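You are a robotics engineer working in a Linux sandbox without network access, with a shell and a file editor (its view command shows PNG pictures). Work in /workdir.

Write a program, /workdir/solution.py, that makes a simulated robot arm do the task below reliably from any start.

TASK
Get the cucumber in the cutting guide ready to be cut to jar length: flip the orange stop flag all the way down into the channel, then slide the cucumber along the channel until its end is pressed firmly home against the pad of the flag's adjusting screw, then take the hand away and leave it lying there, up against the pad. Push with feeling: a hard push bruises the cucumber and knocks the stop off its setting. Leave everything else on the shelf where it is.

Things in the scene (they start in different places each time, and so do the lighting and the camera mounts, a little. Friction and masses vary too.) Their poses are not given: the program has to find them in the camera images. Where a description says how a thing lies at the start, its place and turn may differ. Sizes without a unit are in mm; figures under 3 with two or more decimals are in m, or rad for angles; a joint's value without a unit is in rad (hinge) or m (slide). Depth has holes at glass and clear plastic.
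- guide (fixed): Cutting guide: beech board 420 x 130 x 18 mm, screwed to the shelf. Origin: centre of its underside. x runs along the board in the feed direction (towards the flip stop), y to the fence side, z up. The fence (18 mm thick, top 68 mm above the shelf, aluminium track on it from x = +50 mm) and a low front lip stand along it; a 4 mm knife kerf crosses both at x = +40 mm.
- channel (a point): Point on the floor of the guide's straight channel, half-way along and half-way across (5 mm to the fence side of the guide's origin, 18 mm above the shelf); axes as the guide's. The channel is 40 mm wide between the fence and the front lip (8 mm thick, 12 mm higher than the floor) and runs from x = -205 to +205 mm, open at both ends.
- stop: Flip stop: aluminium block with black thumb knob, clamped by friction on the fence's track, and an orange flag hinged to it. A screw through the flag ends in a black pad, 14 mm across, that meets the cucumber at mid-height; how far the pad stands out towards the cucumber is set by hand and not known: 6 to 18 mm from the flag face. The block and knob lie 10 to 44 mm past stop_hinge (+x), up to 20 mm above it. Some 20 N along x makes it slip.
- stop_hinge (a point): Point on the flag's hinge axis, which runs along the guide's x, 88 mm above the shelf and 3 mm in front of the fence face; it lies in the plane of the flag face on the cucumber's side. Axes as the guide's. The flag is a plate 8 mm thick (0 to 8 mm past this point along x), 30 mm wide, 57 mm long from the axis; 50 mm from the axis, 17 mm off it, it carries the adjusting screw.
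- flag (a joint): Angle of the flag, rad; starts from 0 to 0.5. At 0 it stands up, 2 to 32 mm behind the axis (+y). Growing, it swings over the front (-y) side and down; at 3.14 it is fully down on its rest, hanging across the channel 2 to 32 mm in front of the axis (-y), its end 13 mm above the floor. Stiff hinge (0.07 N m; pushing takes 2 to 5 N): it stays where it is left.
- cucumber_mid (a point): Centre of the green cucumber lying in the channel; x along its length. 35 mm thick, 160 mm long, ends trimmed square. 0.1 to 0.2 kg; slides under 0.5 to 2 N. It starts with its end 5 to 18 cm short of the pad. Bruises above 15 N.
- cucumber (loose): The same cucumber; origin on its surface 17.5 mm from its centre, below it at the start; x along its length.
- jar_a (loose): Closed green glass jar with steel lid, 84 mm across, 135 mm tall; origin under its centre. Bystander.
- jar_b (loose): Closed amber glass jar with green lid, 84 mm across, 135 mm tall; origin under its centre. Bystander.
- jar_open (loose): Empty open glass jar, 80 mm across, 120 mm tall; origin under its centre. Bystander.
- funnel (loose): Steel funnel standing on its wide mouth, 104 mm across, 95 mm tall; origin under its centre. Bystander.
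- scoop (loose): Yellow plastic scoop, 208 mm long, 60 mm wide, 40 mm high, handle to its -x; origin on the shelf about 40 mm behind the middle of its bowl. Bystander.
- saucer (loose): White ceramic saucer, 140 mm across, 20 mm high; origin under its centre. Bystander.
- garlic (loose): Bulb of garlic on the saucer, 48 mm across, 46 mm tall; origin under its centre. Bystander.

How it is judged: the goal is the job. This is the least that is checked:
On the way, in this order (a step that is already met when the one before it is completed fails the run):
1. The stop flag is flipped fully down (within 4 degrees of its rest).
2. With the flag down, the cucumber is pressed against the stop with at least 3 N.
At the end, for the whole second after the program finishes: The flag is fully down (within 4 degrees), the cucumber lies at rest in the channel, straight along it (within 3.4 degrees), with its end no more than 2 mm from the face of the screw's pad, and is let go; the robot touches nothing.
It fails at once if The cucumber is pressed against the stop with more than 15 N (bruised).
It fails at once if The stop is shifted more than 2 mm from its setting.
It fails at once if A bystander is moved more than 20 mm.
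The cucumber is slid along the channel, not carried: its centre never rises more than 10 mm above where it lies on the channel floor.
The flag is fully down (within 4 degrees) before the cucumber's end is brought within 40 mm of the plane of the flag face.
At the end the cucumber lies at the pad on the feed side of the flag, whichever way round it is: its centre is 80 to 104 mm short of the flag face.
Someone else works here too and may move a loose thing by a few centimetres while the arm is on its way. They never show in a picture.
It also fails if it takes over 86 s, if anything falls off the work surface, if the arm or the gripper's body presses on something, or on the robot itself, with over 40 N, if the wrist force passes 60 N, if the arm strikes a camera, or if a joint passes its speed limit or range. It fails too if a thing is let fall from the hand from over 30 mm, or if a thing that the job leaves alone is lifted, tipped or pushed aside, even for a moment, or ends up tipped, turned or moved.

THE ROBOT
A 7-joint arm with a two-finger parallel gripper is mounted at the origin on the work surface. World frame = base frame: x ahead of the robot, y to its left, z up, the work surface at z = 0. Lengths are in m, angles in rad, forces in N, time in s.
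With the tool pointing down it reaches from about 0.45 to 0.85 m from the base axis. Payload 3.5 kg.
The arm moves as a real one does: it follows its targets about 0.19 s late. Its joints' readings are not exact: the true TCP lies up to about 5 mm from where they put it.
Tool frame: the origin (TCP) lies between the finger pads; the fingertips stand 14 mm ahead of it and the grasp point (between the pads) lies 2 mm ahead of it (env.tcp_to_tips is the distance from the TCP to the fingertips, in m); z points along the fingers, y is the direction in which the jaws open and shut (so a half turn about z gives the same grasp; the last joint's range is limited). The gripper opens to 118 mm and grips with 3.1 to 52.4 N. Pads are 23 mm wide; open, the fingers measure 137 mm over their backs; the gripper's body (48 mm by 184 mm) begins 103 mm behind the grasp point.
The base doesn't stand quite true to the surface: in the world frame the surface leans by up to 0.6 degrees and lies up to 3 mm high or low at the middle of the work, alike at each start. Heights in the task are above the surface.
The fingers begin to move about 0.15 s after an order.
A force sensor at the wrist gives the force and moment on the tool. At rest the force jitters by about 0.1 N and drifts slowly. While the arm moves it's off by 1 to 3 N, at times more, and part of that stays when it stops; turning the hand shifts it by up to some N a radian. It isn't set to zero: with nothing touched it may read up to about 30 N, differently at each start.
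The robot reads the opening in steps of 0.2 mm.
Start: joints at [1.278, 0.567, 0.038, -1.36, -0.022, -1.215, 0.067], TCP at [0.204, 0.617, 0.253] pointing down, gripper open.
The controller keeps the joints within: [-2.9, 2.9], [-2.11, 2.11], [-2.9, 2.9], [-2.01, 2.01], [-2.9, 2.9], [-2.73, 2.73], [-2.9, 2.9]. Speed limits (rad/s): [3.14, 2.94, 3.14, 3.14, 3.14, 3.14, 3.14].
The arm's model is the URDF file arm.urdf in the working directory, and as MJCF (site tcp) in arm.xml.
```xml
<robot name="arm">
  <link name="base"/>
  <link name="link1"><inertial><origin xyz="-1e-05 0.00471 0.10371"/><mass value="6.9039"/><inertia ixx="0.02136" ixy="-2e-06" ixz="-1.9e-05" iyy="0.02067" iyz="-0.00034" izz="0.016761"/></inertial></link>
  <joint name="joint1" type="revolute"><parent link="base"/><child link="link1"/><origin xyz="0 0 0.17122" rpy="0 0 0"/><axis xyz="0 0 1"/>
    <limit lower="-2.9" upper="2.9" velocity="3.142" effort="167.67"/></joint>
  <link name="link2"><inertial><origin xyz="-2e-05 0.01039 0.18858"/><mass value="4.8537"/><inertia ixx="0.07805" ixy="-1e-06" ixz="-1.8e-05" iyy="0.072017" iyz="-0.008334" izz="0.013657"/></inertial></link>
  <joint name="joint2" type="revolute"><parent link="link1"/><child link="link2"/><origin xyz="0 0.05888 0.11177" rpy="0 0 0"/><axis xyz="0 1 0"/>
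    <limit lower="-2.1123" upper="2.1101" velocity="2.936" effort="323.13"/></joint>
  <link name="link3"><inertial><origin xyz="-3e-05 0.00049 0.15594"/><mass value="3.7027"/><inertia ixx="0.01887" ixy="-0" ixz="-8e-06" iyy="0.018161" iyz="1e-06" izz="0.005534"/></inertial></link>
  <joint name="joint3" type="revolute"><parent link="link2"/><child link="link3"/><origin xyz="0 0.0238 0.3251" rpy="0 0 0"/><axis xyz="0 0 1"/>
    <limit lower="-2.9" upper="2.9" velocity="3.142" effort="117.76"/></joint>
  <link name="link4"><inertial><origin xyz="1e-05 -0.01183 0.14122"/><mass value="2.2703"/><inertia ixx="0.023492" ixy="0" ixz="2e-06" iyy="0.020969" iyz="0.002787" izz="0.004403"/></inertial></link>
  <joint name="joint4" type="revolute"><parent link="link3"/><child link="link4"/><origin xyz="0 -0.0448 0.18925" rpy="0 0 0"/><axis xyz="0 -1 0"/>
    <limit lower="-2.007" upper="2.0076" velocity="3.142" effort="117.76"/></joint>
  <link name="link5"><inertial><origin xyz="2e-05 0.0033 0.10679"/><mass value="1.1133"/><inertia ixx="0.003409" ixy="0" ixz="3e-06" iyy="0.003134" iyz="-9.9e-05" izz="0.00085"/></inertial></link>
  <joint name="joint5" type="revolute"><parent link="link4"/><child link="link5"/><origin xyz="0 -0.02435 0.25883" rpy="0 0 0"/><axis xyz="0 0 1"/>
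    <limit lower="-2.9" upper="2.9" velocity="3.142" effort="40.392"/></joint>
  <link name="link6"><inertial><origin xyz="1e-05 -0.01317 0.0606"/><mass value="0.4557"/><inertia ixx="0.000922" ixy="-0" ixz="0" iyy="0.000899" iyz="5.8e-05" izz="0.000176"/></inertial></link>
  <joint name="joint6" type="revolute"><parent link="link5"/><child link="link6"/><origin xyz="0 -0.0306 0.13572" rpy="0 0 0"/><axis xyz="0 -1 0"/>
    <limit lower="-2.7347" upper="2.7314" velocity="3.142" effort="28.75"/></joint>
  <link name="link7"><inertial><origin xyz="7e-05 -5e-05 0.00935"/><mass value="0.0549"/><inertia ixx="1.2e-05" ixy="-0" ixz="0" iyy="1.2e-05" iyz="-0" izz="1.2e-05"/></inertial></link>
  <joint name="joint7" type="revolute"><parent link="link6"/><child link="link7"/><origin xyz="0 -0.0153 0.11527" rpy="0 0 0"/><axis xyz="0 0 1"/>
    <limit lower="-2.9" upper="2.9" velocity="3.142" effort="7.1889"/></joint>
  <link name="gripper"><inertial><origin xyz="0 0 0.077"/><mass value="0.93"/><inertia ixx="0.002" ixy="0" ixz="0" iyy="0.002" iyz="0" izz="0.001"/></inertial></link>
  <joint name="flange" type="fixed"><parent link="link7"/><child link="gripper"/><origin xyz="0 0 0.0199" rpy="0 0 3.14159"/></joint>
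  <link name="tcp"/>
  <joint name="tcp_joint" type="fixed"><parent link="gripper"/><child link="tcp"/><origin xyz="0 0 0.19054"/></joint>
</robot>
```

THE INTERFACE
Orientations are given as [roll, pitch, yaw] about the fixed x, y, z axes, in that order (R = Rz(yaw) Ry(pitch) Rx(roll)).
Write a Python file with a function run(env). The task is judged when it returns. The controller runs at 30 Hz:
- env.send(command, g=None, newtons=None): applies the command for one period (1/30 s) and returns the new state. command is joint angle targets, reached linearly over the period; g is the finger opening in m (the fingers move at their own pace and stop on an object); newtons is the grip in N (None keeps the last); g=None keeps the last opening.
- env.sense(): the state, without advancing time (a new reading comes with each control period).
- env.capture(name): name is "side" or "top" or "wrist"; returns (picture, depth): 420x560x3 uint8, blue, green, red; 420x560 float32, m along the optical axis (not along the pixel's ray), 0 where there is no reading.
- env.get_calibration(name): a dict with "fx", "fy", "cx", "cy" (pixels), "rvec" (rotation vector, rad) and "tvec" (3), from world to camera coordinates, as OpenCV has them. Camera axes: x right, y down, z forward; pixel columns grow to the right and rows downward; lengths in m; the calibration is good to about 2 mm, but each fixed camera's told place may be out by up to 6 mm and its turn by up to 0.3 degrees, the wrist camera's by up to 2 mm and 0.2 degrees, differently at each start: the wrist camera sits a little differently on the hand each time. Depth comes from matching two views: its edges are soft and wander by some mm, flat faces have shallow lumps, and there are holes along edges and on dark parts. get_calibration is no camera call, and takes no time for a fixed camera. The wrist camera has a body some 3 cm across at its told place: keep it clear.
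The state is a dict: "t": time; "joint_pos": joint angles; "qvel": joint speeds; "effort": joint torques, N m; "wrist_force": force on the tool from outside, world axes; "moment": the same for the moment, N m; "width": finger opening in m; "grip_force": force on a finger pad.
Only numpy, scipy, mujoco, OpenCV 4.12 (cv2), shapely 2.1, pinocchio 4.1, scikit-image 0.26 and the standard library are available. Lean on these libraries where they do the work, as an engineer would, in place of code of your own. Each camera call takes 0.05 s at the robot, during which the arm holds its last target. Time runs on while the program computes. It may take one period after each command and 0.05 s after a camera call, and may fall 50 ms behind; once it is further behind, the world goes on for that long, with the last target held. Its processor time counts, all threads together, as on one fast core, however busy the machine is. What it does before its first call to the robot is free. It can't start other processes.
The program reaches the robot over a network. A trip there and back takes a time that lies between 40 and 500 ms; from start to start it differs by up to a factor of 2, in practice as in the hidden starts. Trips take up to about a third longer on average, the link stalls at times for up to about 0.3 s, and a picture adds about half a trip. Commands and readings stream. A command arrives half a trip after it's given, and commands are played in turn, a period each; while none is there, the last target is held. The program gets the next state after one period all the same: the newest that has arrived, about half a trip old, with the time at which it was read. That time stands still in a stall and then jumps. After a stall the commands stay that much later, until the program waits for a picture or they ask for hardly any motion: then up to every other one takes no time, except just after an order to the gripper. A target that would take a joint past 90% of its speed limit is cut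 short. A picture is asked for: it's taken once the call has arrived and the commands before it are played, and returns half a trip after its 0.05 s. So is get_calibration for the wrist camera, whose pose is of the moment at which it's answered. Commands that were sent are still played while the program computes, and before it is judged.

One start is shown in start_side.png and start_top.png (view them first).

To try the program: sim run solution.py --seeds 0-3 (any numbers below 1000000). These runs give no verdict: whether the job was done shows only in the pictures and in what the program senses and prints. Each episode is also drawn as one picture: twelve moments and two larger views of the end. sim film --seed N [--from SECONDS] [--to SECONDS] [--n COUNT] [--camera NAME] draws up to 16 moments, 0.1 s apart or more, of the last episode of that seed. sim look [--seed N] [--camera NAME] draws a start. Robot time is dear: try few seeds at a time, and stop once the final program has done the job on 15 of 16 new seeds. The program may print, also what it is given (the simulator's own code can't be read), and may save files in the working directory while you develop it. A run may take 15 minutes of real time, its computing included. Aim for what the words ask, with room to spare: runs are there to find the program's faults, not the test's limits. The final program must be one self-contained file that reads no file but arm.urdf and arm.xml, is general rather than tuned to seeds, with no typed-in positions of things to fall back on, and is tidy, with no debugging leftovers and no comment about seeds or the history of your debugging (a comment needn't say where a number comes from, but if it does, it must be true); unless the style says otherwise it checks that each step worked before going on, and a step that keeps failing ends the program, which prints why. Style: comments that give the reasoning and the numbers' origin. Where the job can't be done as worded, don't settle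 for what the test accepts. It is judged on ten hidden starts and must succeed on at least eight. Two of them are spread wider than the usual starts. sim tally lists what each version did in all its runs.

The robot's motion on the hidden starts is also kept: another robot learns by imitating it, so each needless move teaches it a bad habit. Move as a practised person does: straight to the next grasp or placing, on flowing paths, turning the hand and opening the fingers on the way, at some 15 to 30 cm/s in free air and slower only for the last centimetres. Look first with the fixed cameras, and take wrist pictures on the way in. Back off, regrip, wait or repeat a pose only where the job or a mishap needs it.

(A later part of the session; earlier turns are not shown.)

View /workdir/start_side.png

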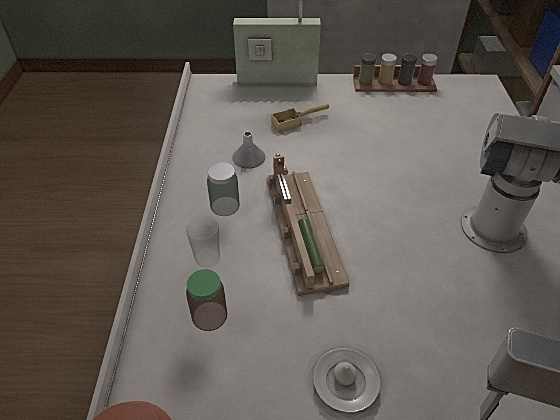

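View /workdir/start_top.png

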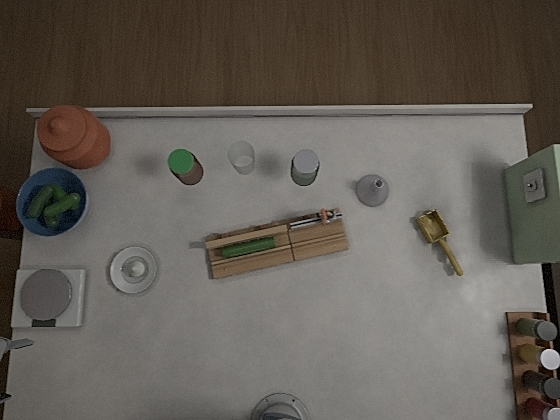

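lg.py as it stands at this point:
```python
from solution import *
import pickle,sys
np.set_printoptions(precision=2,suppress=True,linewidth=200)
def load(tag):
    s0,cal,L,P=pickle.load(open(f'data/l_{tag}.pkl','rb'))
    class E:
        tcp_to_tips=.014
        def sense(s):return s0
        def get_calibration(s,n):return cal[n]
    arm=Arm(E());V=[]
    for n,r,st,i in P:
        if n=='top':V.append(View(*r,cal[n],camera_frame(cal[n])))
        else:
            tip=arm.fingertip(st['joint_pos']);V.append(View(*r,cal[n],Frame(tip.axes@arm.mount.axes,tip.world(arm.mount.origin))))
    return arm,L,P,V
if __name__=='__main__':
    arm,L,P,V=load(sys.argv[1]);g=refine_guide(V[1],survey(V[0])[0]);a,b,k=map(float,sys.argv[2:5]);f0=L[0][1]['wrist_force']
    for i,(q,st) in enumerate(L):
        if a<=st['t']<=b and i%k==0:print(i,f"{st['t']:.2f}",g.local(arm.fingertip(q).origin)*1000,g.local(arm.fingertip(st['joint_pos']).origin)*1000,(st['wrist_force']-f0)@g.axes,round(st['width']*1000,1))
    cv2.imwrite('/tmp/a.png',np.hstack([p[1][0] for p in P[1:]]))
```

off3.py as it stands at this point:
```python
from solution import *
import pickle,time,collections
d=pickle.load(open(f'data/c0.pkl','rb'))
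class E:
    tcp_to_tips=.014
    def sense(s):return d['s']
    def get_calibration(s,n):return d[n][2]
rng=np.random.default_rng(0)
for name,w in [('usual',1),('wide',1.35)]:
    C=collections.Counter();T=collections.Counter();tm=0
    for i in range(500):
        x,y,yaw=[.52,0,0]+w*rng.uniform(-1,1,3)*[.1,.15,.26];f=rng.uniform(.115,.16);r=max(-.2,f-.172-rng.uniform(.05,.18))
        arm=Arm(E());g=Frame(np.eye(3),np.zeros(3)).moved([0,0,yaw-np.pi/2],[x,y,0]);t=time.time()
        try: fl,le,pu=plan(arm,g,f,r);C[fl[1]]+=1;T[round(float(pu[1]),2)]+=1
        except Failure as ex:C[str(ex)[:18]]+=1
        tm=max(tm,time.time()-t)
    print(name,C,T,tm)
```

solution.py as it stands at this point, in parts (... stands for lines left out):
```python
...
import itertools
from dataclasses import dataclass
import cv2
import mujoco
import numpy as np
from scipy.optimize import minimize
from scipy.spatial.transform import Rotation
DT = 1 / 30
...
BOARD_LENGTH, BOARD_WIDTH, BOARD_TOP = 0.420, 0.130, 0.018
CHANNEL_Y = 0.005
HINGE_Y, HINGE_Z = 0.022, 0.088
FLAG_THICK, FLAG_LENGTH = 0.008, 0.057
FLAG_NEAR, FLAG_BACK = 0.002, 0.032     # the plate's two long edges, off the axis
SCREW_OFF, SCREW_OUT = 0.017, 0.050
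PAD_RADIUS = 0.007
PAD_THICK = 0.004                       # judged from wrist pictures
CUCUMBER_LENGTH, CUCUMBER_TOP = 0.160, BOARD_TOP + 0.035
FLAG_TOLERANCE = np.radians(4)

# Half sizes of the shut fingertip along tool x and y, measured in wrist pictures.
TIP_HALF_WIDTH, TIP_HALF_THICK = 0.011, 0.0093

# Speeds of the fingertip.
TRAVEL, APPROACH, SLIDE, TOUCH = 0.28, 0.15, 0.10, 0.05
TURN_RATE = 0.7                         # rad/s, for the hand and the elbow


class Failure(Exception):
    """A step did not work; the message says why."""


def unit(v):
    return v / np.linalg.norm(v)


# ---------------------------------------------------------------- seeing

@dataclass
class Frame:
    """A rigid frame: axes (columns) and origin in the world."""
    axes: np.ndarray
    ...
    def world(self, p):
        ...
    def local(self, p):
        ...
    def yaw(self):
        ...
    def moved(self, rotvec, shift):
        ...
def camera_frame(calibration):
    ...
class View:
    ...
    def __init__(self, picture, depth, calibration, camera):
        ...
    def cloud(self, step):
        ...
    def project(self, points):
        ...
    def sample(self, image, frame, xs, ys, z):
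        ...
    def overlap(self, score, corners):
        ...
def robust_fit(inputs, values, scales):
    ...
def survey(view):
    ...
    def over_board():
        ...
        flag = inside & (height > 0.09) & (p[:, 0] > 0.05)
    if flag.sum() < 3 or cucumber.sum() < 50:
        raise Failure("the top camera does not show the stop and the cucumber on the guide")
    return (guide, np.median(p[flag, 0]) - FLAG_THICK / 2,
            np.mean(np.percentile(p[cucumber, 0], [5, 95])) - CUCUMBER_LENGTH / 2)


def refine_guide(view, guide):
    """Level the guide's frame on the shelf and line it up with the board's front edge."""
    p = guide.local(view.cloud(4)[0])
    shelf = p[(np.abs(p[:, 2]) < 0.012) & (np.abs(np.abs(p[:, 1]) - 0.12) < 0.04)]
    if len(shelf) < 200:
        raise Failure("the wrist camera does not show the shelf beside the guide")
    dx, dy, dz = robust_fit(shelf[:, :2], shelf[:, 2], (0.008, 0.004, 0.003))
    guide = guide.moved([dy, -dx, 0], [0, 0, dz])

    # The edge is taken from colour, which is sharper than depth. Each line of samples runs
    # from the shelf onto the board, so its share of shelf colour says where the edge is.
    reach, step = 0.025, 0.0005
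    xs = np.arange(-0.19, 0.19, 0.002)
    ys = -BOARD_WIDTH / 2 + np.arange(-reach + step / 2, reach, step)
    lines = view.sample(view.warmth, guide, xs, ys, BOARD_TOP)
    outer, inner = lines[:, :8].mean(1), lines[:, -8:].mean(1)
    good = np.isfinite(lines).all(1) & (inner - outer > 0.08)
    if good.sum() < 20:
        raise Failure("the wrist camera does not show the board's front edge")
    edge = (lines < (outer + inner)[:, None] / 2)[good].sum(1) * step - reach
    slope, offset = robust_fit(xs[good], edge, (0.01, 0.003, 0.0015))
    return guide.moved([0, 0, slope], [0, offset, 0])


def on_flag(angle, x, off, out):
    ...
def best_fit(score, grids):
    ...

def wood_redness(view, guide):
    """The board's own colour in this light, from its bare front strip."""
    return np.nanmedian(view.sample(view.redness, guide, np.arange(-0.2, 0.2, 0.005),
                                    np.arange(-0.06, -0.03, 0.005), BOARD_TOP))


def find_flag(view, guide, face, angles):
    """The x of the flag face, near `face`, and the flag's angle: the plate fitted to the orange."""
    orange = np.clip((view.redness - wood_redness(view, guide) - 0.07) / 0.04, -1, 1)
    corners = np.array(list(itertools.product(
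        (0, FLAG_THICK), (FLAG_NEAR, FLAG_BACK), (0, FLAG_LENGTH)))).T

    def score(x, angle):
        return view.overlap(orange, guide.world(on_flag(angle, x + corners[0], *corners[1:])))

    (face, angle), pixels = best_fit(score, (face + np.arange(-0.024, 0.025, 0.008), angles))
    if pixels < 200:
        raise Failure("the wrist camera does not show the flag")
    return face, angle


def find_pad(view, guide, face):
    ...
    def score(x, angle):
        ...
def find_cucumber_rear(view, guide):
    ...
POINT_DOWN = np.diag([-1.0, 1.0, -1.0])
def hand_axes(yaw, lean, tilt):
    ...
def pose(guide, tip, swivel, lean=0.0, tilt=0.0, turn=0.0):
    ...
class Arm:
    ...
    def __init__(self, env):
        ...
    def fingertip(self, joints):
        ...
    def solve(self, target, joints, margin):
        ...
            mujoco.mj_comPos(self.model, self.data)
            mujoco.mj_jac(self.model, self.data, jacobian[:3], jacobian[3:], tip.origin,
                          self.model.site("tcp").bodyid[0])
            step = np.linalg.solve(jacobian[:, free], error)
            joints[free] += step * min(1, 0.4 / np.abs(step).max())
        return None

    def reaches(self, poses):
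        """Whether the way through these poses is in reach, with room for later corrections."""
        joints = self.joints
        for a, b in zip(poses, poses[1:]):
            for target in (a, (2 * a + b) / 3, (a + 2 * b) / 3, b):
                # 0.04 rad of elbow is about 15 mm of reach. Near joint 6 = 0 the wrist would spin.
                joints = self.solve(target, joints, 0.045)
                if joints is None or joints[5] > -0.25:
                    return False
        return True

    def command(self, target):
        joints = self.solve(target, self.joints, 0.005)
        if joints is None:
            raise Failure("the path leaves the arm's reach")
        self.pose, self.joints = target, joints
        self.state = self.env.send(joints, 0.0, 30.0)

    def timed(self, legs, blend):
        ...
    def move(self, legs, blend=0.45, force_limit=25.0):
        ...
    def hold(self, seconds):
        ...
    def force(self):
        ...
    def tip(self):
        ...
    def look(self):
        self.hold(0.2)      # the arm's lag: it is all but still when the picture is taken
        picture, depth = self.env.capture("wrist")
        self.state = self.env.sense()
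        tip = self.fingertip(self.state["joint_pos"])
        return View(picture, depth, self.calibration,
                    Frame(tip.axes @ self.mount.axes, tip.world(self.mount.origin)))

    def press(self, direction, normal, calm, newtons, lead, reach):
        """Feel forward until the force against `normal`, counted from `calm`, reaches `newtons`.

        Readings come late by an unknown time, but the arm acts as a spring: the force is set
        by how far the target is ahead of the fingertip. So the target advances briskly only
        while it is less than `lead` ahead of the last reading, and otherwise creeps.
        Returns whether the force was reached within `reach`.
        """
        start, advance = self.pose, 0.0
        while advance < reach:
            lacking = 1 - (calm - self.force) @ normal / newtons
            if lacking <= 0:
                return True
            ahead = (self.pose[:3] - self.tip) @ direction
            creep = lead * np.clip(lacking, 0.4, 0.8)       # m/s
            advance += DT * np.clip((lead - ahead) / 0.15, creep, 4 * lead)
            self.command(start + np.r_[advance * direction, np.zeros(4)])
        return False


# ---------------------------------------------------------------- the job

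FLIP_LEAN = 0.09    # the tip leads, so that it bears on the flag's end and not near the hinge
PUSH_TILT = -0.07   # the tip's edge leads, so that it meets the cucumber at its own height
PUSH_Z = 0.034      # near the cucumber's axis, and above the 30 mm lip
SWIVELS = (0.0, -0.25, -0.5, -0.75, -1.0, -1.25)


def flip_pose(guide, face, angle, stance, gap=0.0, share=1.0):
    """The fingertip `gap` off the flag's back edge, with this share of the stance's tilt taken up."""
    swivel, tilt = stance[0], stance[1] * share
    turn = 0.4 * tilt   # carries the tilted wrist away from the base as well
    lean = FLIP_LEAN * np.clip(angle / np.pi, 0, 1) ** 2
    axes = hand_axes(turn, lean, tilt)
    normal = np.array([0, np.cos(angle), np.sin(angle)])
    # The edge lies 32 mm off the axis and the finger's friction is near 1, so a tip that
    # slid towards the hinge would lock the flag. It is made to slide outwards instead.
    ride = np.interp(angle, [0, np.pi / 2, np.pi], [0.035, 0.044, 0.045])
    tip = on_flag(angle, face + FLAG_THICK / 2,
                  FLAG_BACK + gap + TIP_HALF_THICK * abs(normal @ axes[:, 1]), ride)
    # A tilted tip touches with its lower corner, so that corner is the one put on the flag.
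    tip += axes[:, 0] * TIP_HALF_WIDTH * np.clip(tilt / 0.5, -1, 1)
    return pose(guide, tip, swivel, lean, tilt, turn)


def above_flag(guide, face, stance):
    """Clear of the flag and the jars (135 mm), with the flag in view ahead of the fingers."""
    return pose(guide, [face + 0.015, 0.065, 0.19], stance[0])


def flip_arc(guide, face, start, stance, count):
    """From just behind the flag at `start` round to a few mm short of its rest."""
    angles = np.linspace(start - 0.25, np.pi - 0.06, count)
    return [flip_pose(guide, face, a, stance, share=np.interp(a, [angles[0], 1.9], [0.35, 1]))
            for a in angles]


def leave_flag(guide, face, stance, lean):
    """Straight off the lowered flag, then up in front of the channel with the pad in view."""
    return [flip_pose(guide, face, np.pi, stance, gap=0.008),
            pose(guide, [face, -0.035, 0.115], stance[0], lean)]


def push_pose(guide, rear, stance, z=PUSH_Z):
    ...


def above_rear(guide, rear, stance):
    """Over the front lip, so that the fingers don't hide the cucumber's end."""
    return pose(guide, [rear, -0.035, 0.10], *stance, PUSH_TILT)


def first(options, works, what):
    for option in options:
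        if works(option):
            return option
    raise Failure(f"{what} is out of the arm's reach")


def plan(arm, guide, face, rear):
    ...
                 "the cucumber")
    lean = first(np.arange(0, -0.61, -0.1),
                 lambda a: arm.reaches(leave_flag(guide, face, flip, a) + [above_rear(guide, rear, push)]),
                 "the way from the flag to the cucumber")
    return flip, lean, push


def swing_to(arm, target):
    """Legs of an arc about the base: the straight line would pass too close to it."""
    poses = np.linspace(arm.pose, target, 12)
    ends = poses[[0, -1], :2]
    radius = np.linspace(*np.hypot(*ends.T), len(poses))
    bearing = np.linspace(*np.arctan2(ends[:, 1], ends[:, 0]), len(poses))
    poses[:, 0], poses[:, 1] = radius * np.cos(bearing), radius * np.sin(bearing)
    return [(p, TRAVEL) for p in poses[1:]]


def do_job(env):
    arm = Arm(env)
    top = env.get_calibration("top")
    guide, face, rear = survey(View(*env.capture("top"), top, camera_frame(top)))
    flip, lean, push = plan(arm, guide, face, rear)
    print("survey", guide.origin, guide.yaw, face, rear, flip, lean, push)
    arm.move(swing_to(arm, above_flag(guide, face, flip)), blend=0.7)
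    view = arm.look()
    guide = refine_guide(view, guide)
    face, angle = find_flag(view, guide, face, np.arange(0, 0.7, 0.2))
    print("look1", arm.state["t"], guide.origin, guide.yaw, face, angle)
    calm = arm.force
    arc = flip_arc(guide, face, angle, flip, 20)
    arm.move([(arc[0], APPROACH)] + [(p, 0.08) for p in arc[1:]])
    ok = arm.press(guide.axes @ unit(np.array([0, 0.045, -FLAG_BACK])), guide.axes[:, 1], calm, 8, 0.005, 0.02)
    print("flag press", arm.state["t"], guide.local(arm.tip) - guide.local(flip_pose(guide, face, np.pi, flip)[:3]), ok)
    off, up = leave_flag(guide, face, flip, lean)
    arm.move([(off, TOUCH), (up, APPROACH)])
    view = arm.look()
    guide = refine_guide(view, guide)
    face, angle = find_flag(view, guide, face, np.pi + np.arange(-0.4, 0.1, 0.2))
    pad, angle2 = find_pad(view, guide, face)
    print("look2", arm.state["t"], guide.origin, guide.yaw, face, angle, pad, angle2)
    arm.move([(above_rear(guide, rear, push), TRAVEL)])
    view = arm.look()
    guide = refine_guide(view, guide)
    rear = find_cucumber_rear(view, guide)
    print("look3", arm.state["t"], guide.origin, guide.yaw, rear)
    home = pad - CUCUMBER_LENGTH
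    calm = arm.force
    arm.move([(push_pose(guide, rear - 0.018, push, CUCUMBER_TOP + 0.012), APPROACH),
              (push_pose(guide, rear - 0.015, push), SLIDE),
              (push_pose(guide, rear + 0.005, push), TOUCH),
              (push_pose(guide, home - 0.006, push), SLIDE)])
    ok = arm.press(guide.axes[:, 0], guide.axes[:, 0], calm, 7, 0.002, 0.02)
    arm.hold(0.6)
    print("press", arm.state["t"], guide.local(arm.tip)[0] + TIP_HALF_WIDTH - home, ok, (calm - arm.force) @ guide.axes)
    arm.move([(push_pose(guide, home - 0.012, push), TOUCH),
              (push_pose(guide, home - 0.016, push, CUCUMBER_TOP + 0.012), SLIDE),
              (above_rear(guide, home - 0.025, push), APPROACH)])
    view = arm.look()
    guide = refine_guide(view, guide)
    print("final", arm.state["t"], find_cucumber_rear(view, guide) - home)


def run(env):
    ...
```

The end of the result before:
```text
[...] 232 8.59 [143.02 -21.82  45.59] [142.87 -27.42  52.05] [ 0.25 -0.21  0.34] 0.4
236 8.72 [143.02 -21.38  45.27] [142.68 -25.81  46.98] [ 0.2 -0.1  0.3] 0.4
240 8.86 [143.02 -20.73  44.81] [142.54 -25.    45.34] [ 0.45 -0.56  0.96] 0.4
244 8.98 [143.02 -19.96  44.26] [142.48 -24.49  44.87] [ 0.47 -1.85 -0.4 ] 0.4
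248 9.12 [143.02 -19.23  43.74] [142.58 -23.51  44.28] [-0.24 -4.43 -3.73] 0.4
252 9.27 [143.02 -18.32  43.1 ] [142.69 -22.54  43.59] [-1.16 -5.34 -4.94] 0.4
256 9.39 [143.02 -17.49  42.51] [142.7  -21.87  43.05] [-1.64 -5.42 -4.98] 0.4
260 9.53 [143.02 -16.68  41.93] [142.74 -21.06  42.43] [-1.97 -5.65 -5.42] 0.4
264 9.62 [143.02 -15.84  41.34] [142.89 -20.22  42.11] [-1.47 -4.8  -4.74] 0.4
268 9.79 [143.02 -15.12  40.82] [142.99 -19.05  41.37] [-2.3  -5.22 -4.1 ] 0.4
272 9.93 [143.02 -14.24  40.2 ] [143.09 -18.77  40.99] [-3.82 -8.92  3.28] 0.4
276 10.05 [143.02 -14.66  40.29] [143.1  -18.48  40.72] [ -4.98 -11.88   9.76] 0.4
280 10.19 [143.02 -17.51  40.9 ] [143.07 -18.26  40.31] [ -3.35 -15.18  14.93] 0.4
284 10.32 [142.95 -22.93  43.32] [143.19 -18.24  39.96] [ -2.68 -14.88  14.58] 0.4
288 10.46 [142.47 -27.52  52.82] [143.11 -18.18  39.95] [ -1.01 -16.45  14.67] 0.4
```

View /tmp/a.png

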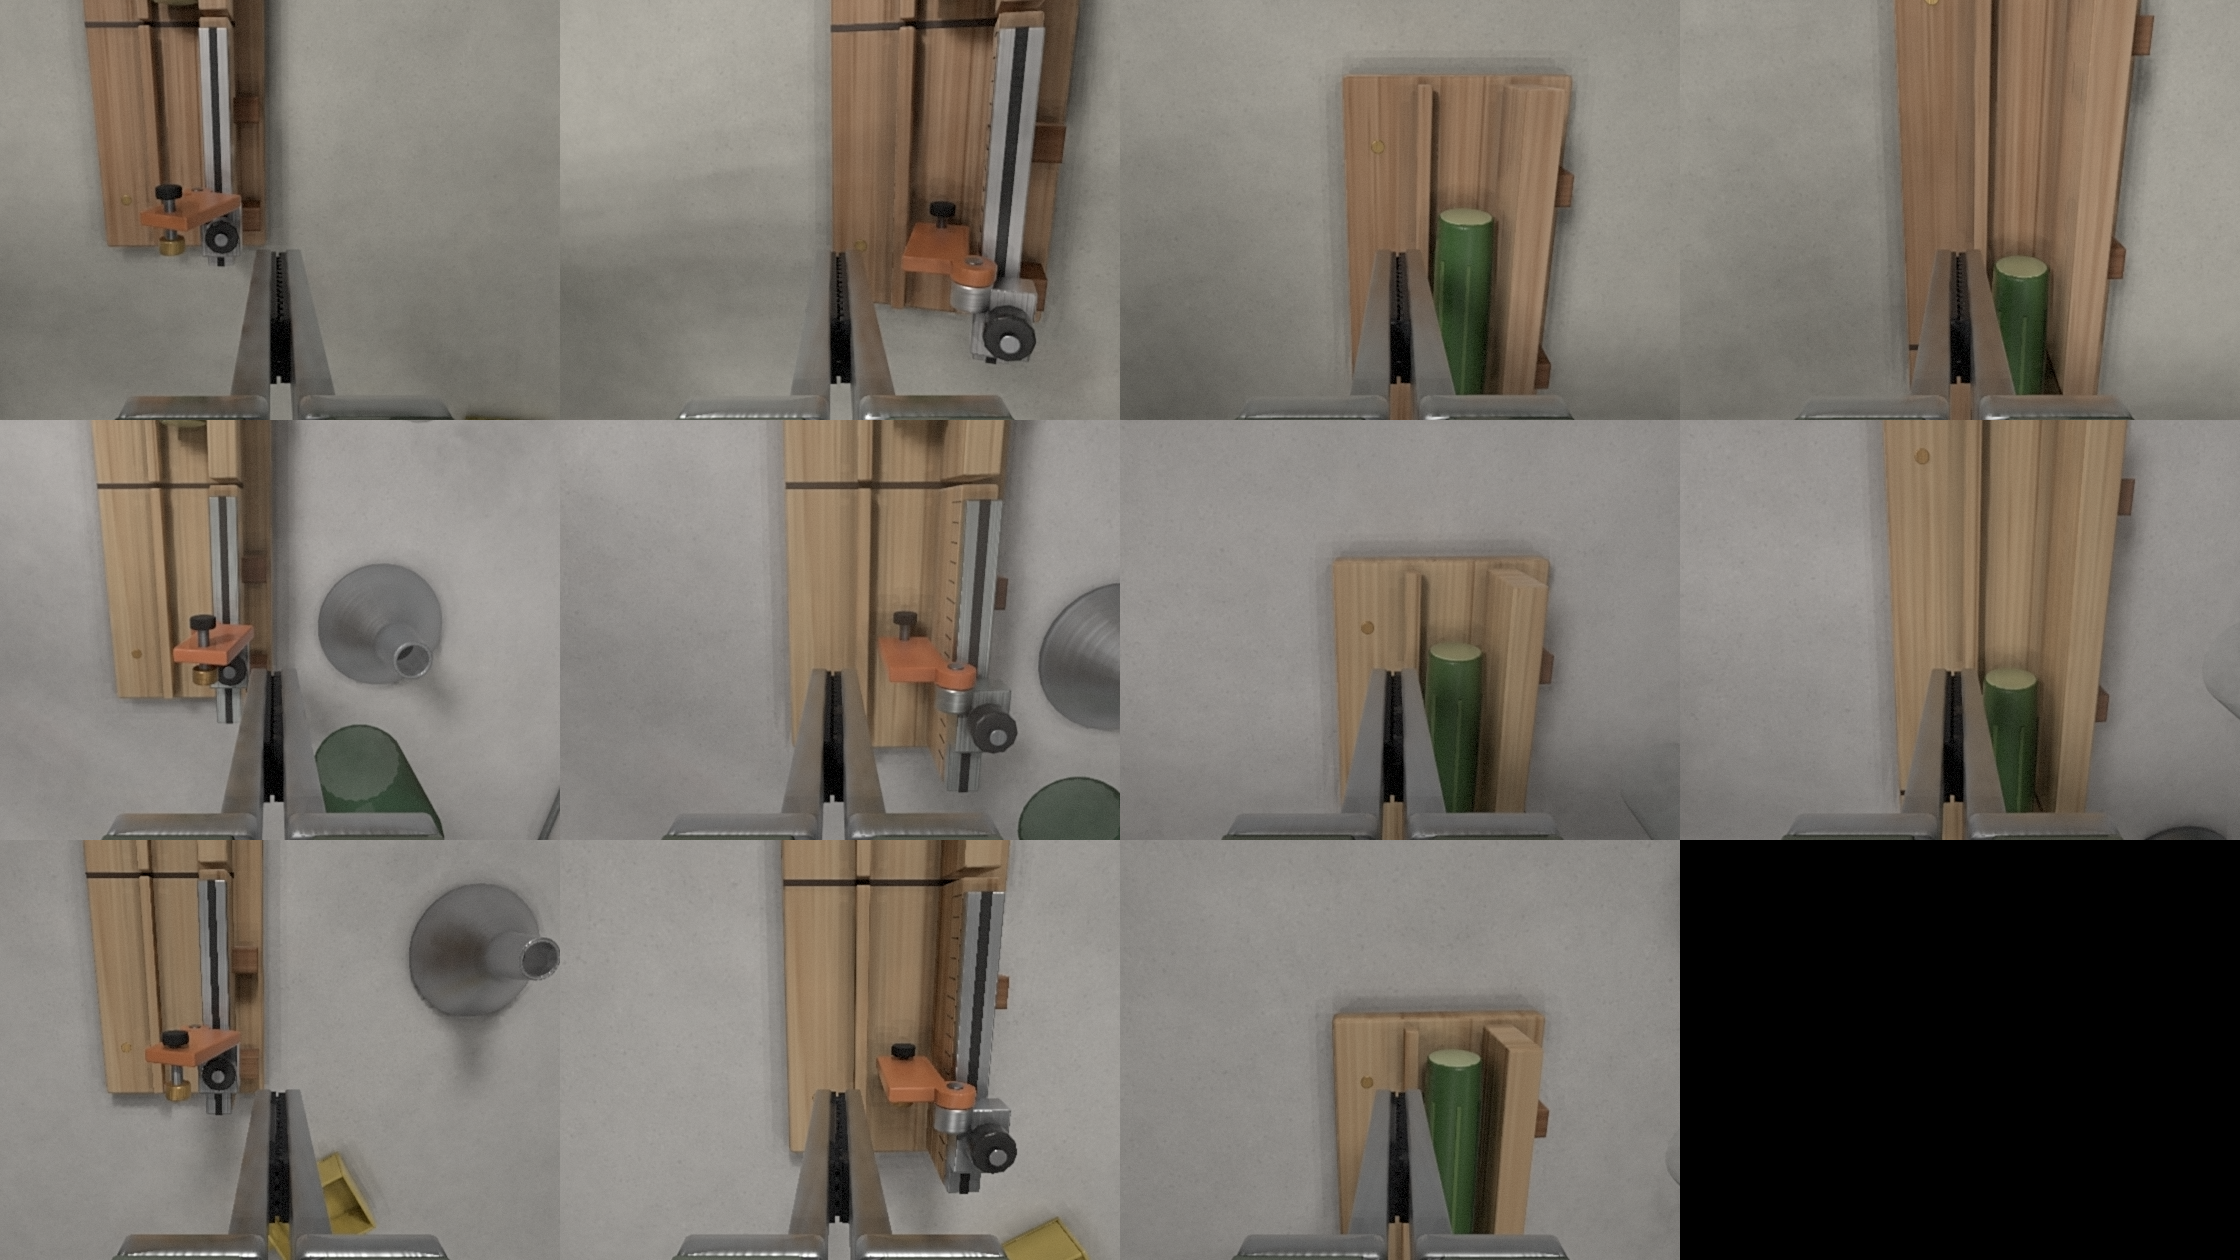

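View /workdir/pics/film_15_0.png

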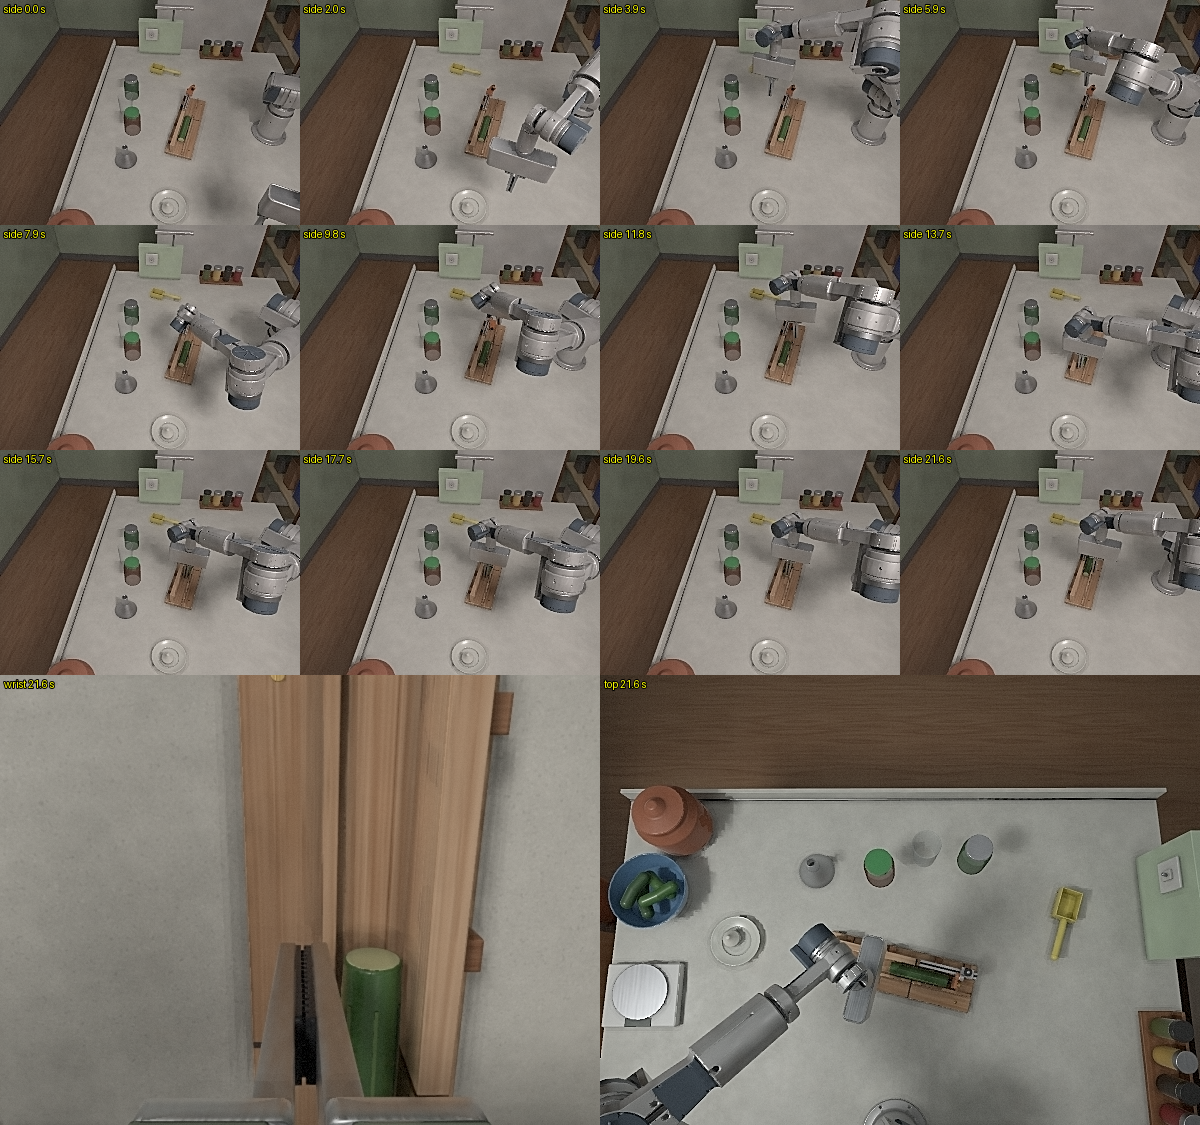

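```bash
cd /workdir; python - <<'E'
s=open('solution.py').read()

a=s.index("def refine_guide(");b=s.index("    # The edge is taken from colour")
s=s[:a]+'''def level_guide(view, guide):
    """Lay the guide's frame on the shelf and the board's front strip, as this picture has them."""
    p = guide.local(view.cloud(4)[0])
    on_board = (np.abs(p[:, 0]) < 0.19) & (np.abs(p[:, 1] + 0.044) < 0.008)
    beside = np.abs(np.abs(p[:, 1]) - 0.12) < 0.04
    p[on_board, 2] -= BOARD_TOP
    p = p[(on_board | beside) & (np.abs(p[:, 2]) < 0.012)]
    if len(p) < 200:
        raise Failure("the wrist camera does not show the shelf beside the guide")
    dx, dy, dz = robust_fit(p[:, :2], p[:, 2], (0.008, 0.004, 0.003))
    return guide.moved([dy, -dx, 0], [0, 0, dz])


def refine_guide(view, guide):
    """Level the guide's frame and line it up with the board's front edge."""
    guide = level_guide(view, guide)
'''+s[b:]

a=s.index("    def reaches(");b=s.index("    def command(")
s=s[:a]+'''    def reaches(self, poses, margin=0.045):
        """Whether the way through these poses is in reach.

        The default margin, at the elbow, is some 15 mm of reach: room for the top camera's error.
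        """
        joints = self.joints
        for a, b in zip(poses, poses[1:]):
            for target in np.linspace(a, b, 4):
                joints = self.solve(target, joints, margin)
                if joints is None or joints[5] > -0.25:     # near joint 6 = 0 the wrist would spin
                    return False
                if self.data.body("link4").xpos[2] < 0.28:  # keeps the elbow's housing over the jars
                    return False
        return True

'''+s[b:]

a=s.index("    def press(");b=s.index("# ---------------------------------------------------------------- the job")
s=s[:a]+'''    def press(self, direction, normal, newtons, lead, reach):
        """Feel forward until the force along `normal` rises by `newtons`; False if not within `reach`.

        Readings come late by an unknown time, but the arm acts as a spring (about 5 N/mm along
        the channel, measured): the force is set by how far the target is ahead of the fingertip.
        So the target advances briskly only while it is less than `lead` ahead of the last
        reading, and otherwise creeps. That bounds the overshoot even when the link stalls.
        """
        start, advance, readings = self.pose, 0.0, []
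        while advance < reach:
            # Most readings date from before the contact, so a low quantile of them is the zero:
            # it takes in sliding friction and whatever error the last move left in the sensor.
            readings.append(-self.force @ normal)
            rise = min(readings[-2:]) - np.percentile(readings, 30)
            if rise > newtons:
                return True
            ahead = (self.pose[:3] - self.tip) @ direction
            creep = lead * np.clip(1 - rise / newtons, 0.4, 0.8)        # per second
            advance += DT * np.clip((lead - ahead) / 0.1, creep, 4 * lead)
            self.command(start + np.r_[advance * direction, np.zeros(4)])
        return False


'''+s[b:]
s=s.replace("[0.035, 0.044, 0.045]","[0.033, 0.039, 0.042]")
a=s.index("def flip_pose(");b=s.index("    axes = hand_axes(turn")
s=s[:a]+'''def flip_pose(guide, face, angle, stance, gap=0.0):
    """The fingertip `gap` off the back edge of the flag at this angle."""
    swivel, tilt = stance
    tilt *= np.interp(angle, [0, 1.9], [0.35, 1])   # taken up as the flag swings towards the base
    turn = 0.4 * tilt                               # carries the tilted wrist further out still
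    lean = FLIP_LEAN * np.clip(angle / np.pi, 0, 1) ** 2
'''+s[b:]
a=s.index("def flip_arc(");b=s.index("def leave_flag(")
s=s[:a]+'''def flip_arc(guide, face, start, stance, count):
    """From a centimetre behind the flag at `start` round to just short of its rest."""
    return [flip_pose(guide, face, angle, stance) for angle in np.linspace(start - 0.25, np.pi - 0.03, count)]


'''+s[b:]
a=s.index("def first(");b=s.index("def swing_to(")
s=s[:a]+'''def push_stances(arm, guide, home, rear, swivel, margin=0.045):
    """The (swivel, lean) pairs that reach the whole push, best first.

    A lean with the fingers towards the fence lifts the gripper's body clear of the jars.
    Close to the base, where the jars are far off, the hand may lean the other way for reach.
    """
    for lean, other in itertools.product(np.arange(0.08, -0.41, -0.08), SWIVELS):
        stance = (other, lean)
        if other <= swivel and arm.reaches(
                [above_rear(guide, home - 0.025, stance), push_pose(guide, home, stance),
                 push_pose(guide, rear - 0.02, stance), above_rear(guide, rear, stance)], margin):
            yield stance


def plan(arm, guide, face, rear):
    """Stances for the flip, the look after it and the push: as upright as the reach allows.

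    Close to the base the elbow folds to its limit. Swinging the elbow out gains up to 9 cm;
    beyond that the hand is tilted so that the wrist stays further out than the fingertip.
    """
    for tilt, swivel in itertools.product(TILTS, SWIVELS):
        flip = (swivel, tilt)
        if not arm.reaches([flip_pose(guide, face, np.pi, flip, gap=0.008),
                            *flip_arc(guide, face, 0, flip, 6)[::-1], above_flag(guide, face, flip)]):
            continue
        for push in push_stances(arm, guide, face - CUCUMBER_LENGTH, rear, swivel):
            for lean in np.arange(0, -0.51, -0.1):
                if arm.reaches(leave_flag(guide, face, flip, lean) + [above_rear(guide, rear, push)]):
                    return flip, lean, push
    raise Failure("the guide is out of the arm's reach")


'''+s[b:]
s=s.replace("SWIVELS = (0.0, -0.25, -0.5, -0.75, -1.0, -1.25)","SWIVELS = (0.0, -0.25, -0.5, -0.75, -1.0, -1.25)\nTILTS = (0.0, 0.3, -0.3, 0.5, -0.5, 0.7, -0.7, 0.85, -0.85)")
a=s.index("def do_job(")
s=s[:a]+'''def lower_flag(arm, guide, face, stance, lean):
    """Flip the flag onto its rest. Returns the refined guide and the x of the pad's face."""
    arm.move(swing_to(arm, above_flag(guide, face, stance)), blend=0.7)
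    view = arm.look()
    guide = refine_guide(view, guide)
    face, angle = find_flag(view, guide, face)
    for attempt in range(3):
        arc = flip_arc(guide, face, angle, stance, 20)
        legs = [(arc[0], APPROACH)] + [(p, SWING) for p in arc[1:]]
        if attempt:     # coming from the front of the flag, go over it
            over = [np.r_[p[:2], guide.origin[2] + 0.18, p[3:]] for p in (arm.pose, arc[0])]
            legs = [(p, APPROACH) for p in over] + legs
        arm.move(legs)
        # Steeper than the edge's own path (32 down to 42 across), so that friction helps it home.
        arm.press(guide.axes @ [0, 0.6, -0.8], guide.axes[:, 1], newtons=4.0, lead=0.004, reach=0.016)
        off, up = leave_flag(guide, face, stance, lean)
        arm.move([(off, TOUCH), (up, APPROACH)])

        view = arm.look()
        guide = refine_guide(view, guide)
        face, angle = find_flag(view, guide, face)
        if angle > np.pi - 0.3:     # seen from above, the pad tells the last degrees better
            pad, angle = find_pad(view, guide, face)
            if angle > np.pi - FLAG_TOLERANCE:
                print(f"Flag down, {np.degrees(np.pi - angle):+.1f} degrees from its rest; "
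                      f"the pad stands out {1000 * (face - pad):.1f} mm.")
                return guide, pad
        print(f"The flag is still {np.degrees(np.pi - angle):.0f} degrees short of its rest.")
    raise Failure("the flag will not go fully down")


def slide_home(arm, guide, pad, rear, stance):
    """Slide the cucumber up to the pad, press it home and take the hand away."""
    home = pad - CUCUMBER_LENGTH        # where its rear end will be
    arm.move([(above_rear(guide, rear, stance), TRAVEL)])
    view = arm.look()
    guide = level_guide(view, guide)
    rear = find_cucumber_rear(view, guide)
    clear = CUCUMBER_TOP + 0.012
    for _ in range(2):
        # Keep the stance unless the cucumber has been moved out of its reach.
        if not arm.reaches([arm.pose, push_pose(guide, rear - 0.02, stance)], margin=0.01):
            stance = next(push_stances(arm, guide, home, rear, stance[0], margin=0.01), stance)
        # The pictures place the contact to 2 or 3 mm, so feeling begins 5 mm before it.
        feel_from = min(home, rear + 0.2) - 0.005
        arm.move([(push_pose(guide, rear - 0.018, stance, clear), APPROACH),
                  (push_pose(guide, rear - 0.015, stance), SLIDE),
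                  (push_pose(guide, min(rear + 0.005, feel_from), stance), TOUCH),
                  (push_pose(guide, feel_from, stance), SLIDE)])
        # With its overshoot this comes to about 8 N: well above 3 N and well below 15 N.
        felt = arm.press(guide.axes[:, 0], guide.axes[:, 0], newtons=6.0, lead=0.0017, reach=0.015)
        early = home - guide.local(arm.tip)[0] - TIP_HALF_WIDTH
        arm.move([(push_pose(guide, home - 0.012, stance), TOUCH),
                  (push_pose(guide, home - 0.016, stance, clear), SLIDE),
                  (above_rear(guide, home - 0.025, stance), APPROACH)])

        view = arm.look()
        guide = level_guide(view, guide)
        rear = find_cucumber_rear(view, guide)
        print(f"Press {'felt' if felt else 'not felt'}, {1000 * early:+.1f} mm before the expected place; "
              f"gap to the pad now seen as {1000 * (home - rear):+.1f} mm.")
        if felt and abs(home - rear) < 0.003:       # 2 mm allowed, 1 mm for the camera
            return
    raise Failure("the cucumber does not stay against the pad")


def run(env):
    try:
        arm = Arm(env)
        top = env.get_calibration("top")
        guide, face, rear = survey(View(*env.capture("top"), top, camera_frame(top)))
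        flip, lean, push = plan(arm, guide, face, rear)
        guide, pad = lower_flag(arm, guide, face, flip, lean)
        slide_home(arm, guide, pad, rear, push)
        print("Done: the cucumber lies against the pad.")
    except Failure as reason:
        print(f"Stopped: {reason}.")
'''
s=s.replace("feel_from = min(home, rear + 0.2) - 0.005","feel_from = home - 0.005")
s=s.replace("def find_flag(view, guide, face, angles):","def find_flag(view, guide, face):")
s=s.replace("(face + np.arange(-0.024, 0.025, 0.008), angles))","(face + np.arange(-0.024, 0.025, 0.008), np.linspace(0, np.pi, 16)))")
s=s.replace("TRAVEL, APPROACH, SLIDE, TOUCH = 0.28, 0.15, 0.10, 0.05","TRAVEL, APPROACH, SLIDE, SWING, TOUCH = 0.28, 0.16, 0.10, 0.08, 0.05")
s=s.replace('''def unit(v):
    return v / np.linalg.norm(v)


''','')
open('solution.py','w').write(s)
E
sed -i 's/C\[fl\[1\]\]+=1;/C[fl[1]]+=1;C[f"lean{le:.1f}"]+=1;/' off3.py; python off3.py
cat > sm.py <<'E'
from lg import *
# per-run summary: forces by phase, in the guide's axes
for tag in sys.argv[1:]:
    arm,L,P,V=load(tag);g0,f,r=survey(V[0]);g=refine_guide(V[1],g0);f1,a1=find_flag(V[1],g,f)
    F=np.array([st['wrist_force'] for q,st in L])@g.axes;I=[p[3] for p in P]
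    ez=[];X=[]
    for q,st in L:X.append(g.local(arm.fingertip(st['joint_pos']).origin));ez.append(arm.data.body('link4').xpos[2])
    X=np.array(X);o=f"{tag:8s} g{g.origin[:2]} {g.yaw+np.pi/2:+.2f} {plan(arm,g0,f,r)[0]} a0 {a1:.2f} elbow {min(ez):.2f}"
    d=F[I[1]:I[2]]-F[I[1]];z=X[I[1]:I[2],2];k=np.argmax(z<.06)
    o+=f" arc {np.linalg.norm(d[:k],axis=1).max():.1f} end {d[k+np.linalg.norm(d[k:],axis=1).argmax()]} zmin {z.min()*1000:.0f}"
    if len(I)>4:
        d=F[I[3]:I[4]]-F[I[3]];k=d[:,0].argmin()
        o+=f" | moved {1000*(find_cucumber_rear(V[3],level_guide(V[3],g))-r-(f1-f)):+.0f} slide {np.median(d[max(k-60,0):k-30,0]):.1f} press {d[k]} after {d[-1,0]:.1f} lat {np.median([ (L[i][1]['t']-L[i-1][1]['t']) for i in I[1:4]]):.2f}"
    print(o)
E
cat solution.py hook.py > dev.py; sim run dev.py --seeds 0-3 | tee /tmp/o; python sm.py $(awk '/ log /{print $2}' /tmp/o)
```

```text
usual Counter({0.0: 411, 'lean0.0': 395, 'lean-0.1': 41, 'lean-0.3': 28, 0.3: 27, 'lean-0.2': 25, -0.5: 21, 0.5: 15, 'lean-0.4': 10, -0.7: 10, -0.3: 9, 0.7: 7, 'lean-0.5': 1}) Counter({0.08: 424, 0.0: 48, -0.08: 22, -0.16: 5, -0.24: 1}) 0.1920609474182129
wide Counter({0.0: 379, 'lean0.0': 363, 'lean-0.3': 45, 'lean-0.1': 33, 0.3: 30, 0.5: 24, 'lean-0.4': 23, 'lean-0.2': 21, -0.5: 17, -0.7: 16, -0.3: 15, 'lean-0.5': 12, 0.7: 11, -0.85: 5, 'the guide is out o': 3}) Counter({0.08: 382, 0.0: 48, -0.16: 27, -0.08: 27, -0.24: 8, -0.32: 4, -0.4: 1}) 0.2056286334991455
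seed 0: ran (9.05 s, 0.25 s of it while the program computed)
  peaks (forces smoothed over 0.04 s; joint_speed as a share of its limit): {'wrist_N': 28.03, 'joint_speed': 0.29}
  printed:
    Stopped: the hand ran into something.
    log 4.313
seed 1: ran (19.72 s, 0.07 s of it while the program computed)
  peaks (forces smoothed over 0.04 s; joint_speed as a share of its limit): {'wrist_N': 15.71, 'joint_speed': 0.31}
  printed:
    Flag down, +0.4 degrees from its rest; the pad stands out 14.8 mm.
    Press felt, +0.7 mm before the expected place; gap to the pad now seen as +0.7 mm.
    Done: the cucumber lies against the pad.
    log 1.250
seed 2: stopped at 6.81 s: the force at the wrist passed 60 N (6.81 s, 0.07 s of it while the program computed)
  peaks (forces smoothed over 0.04 s; joint_speed as a share of its limit): {'wrist_N': 60.6, 'joint_speed': 0.19}
  printed:
    log -0.322
seed 3: ran (20.41 s, 0.06 s of it while the program computed)
  peaks (forces smoothed over 0.04 s; joint_speed as a share of its limit): {'wrist_N': 12.31, 'joint_speed': 0.25}
  printed:
    Flag down, -2.8 degrees from its rest; the pad stands out 8.5 mm.
    Press felt, +0.7 mm before the expected place; gap to the pad now seen as +2.3 mm.
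    Done: the cucumber lies against the pad.
    log 3.922
seed 0 drawn, picture: /workdir/pics/film_19_0.png
seed 1 drawn, picture: /workdir/pics/film_19_1.png
seed 2 drawn, picture: /workdir/pics/film_19_2.png
seed 3 drawn, picture: /workdir/pics/film_19_3.png
4 run
Traceback (most recent call last):
  File "/workdir/sm.py", line 9, in <module>
    d=F[I[1]:I[2]]-F[I[1]];z=X[I[1]:I[2],2];k=np.argmax(z<.06)
             ~^^^
IndexError: list index out of range
```

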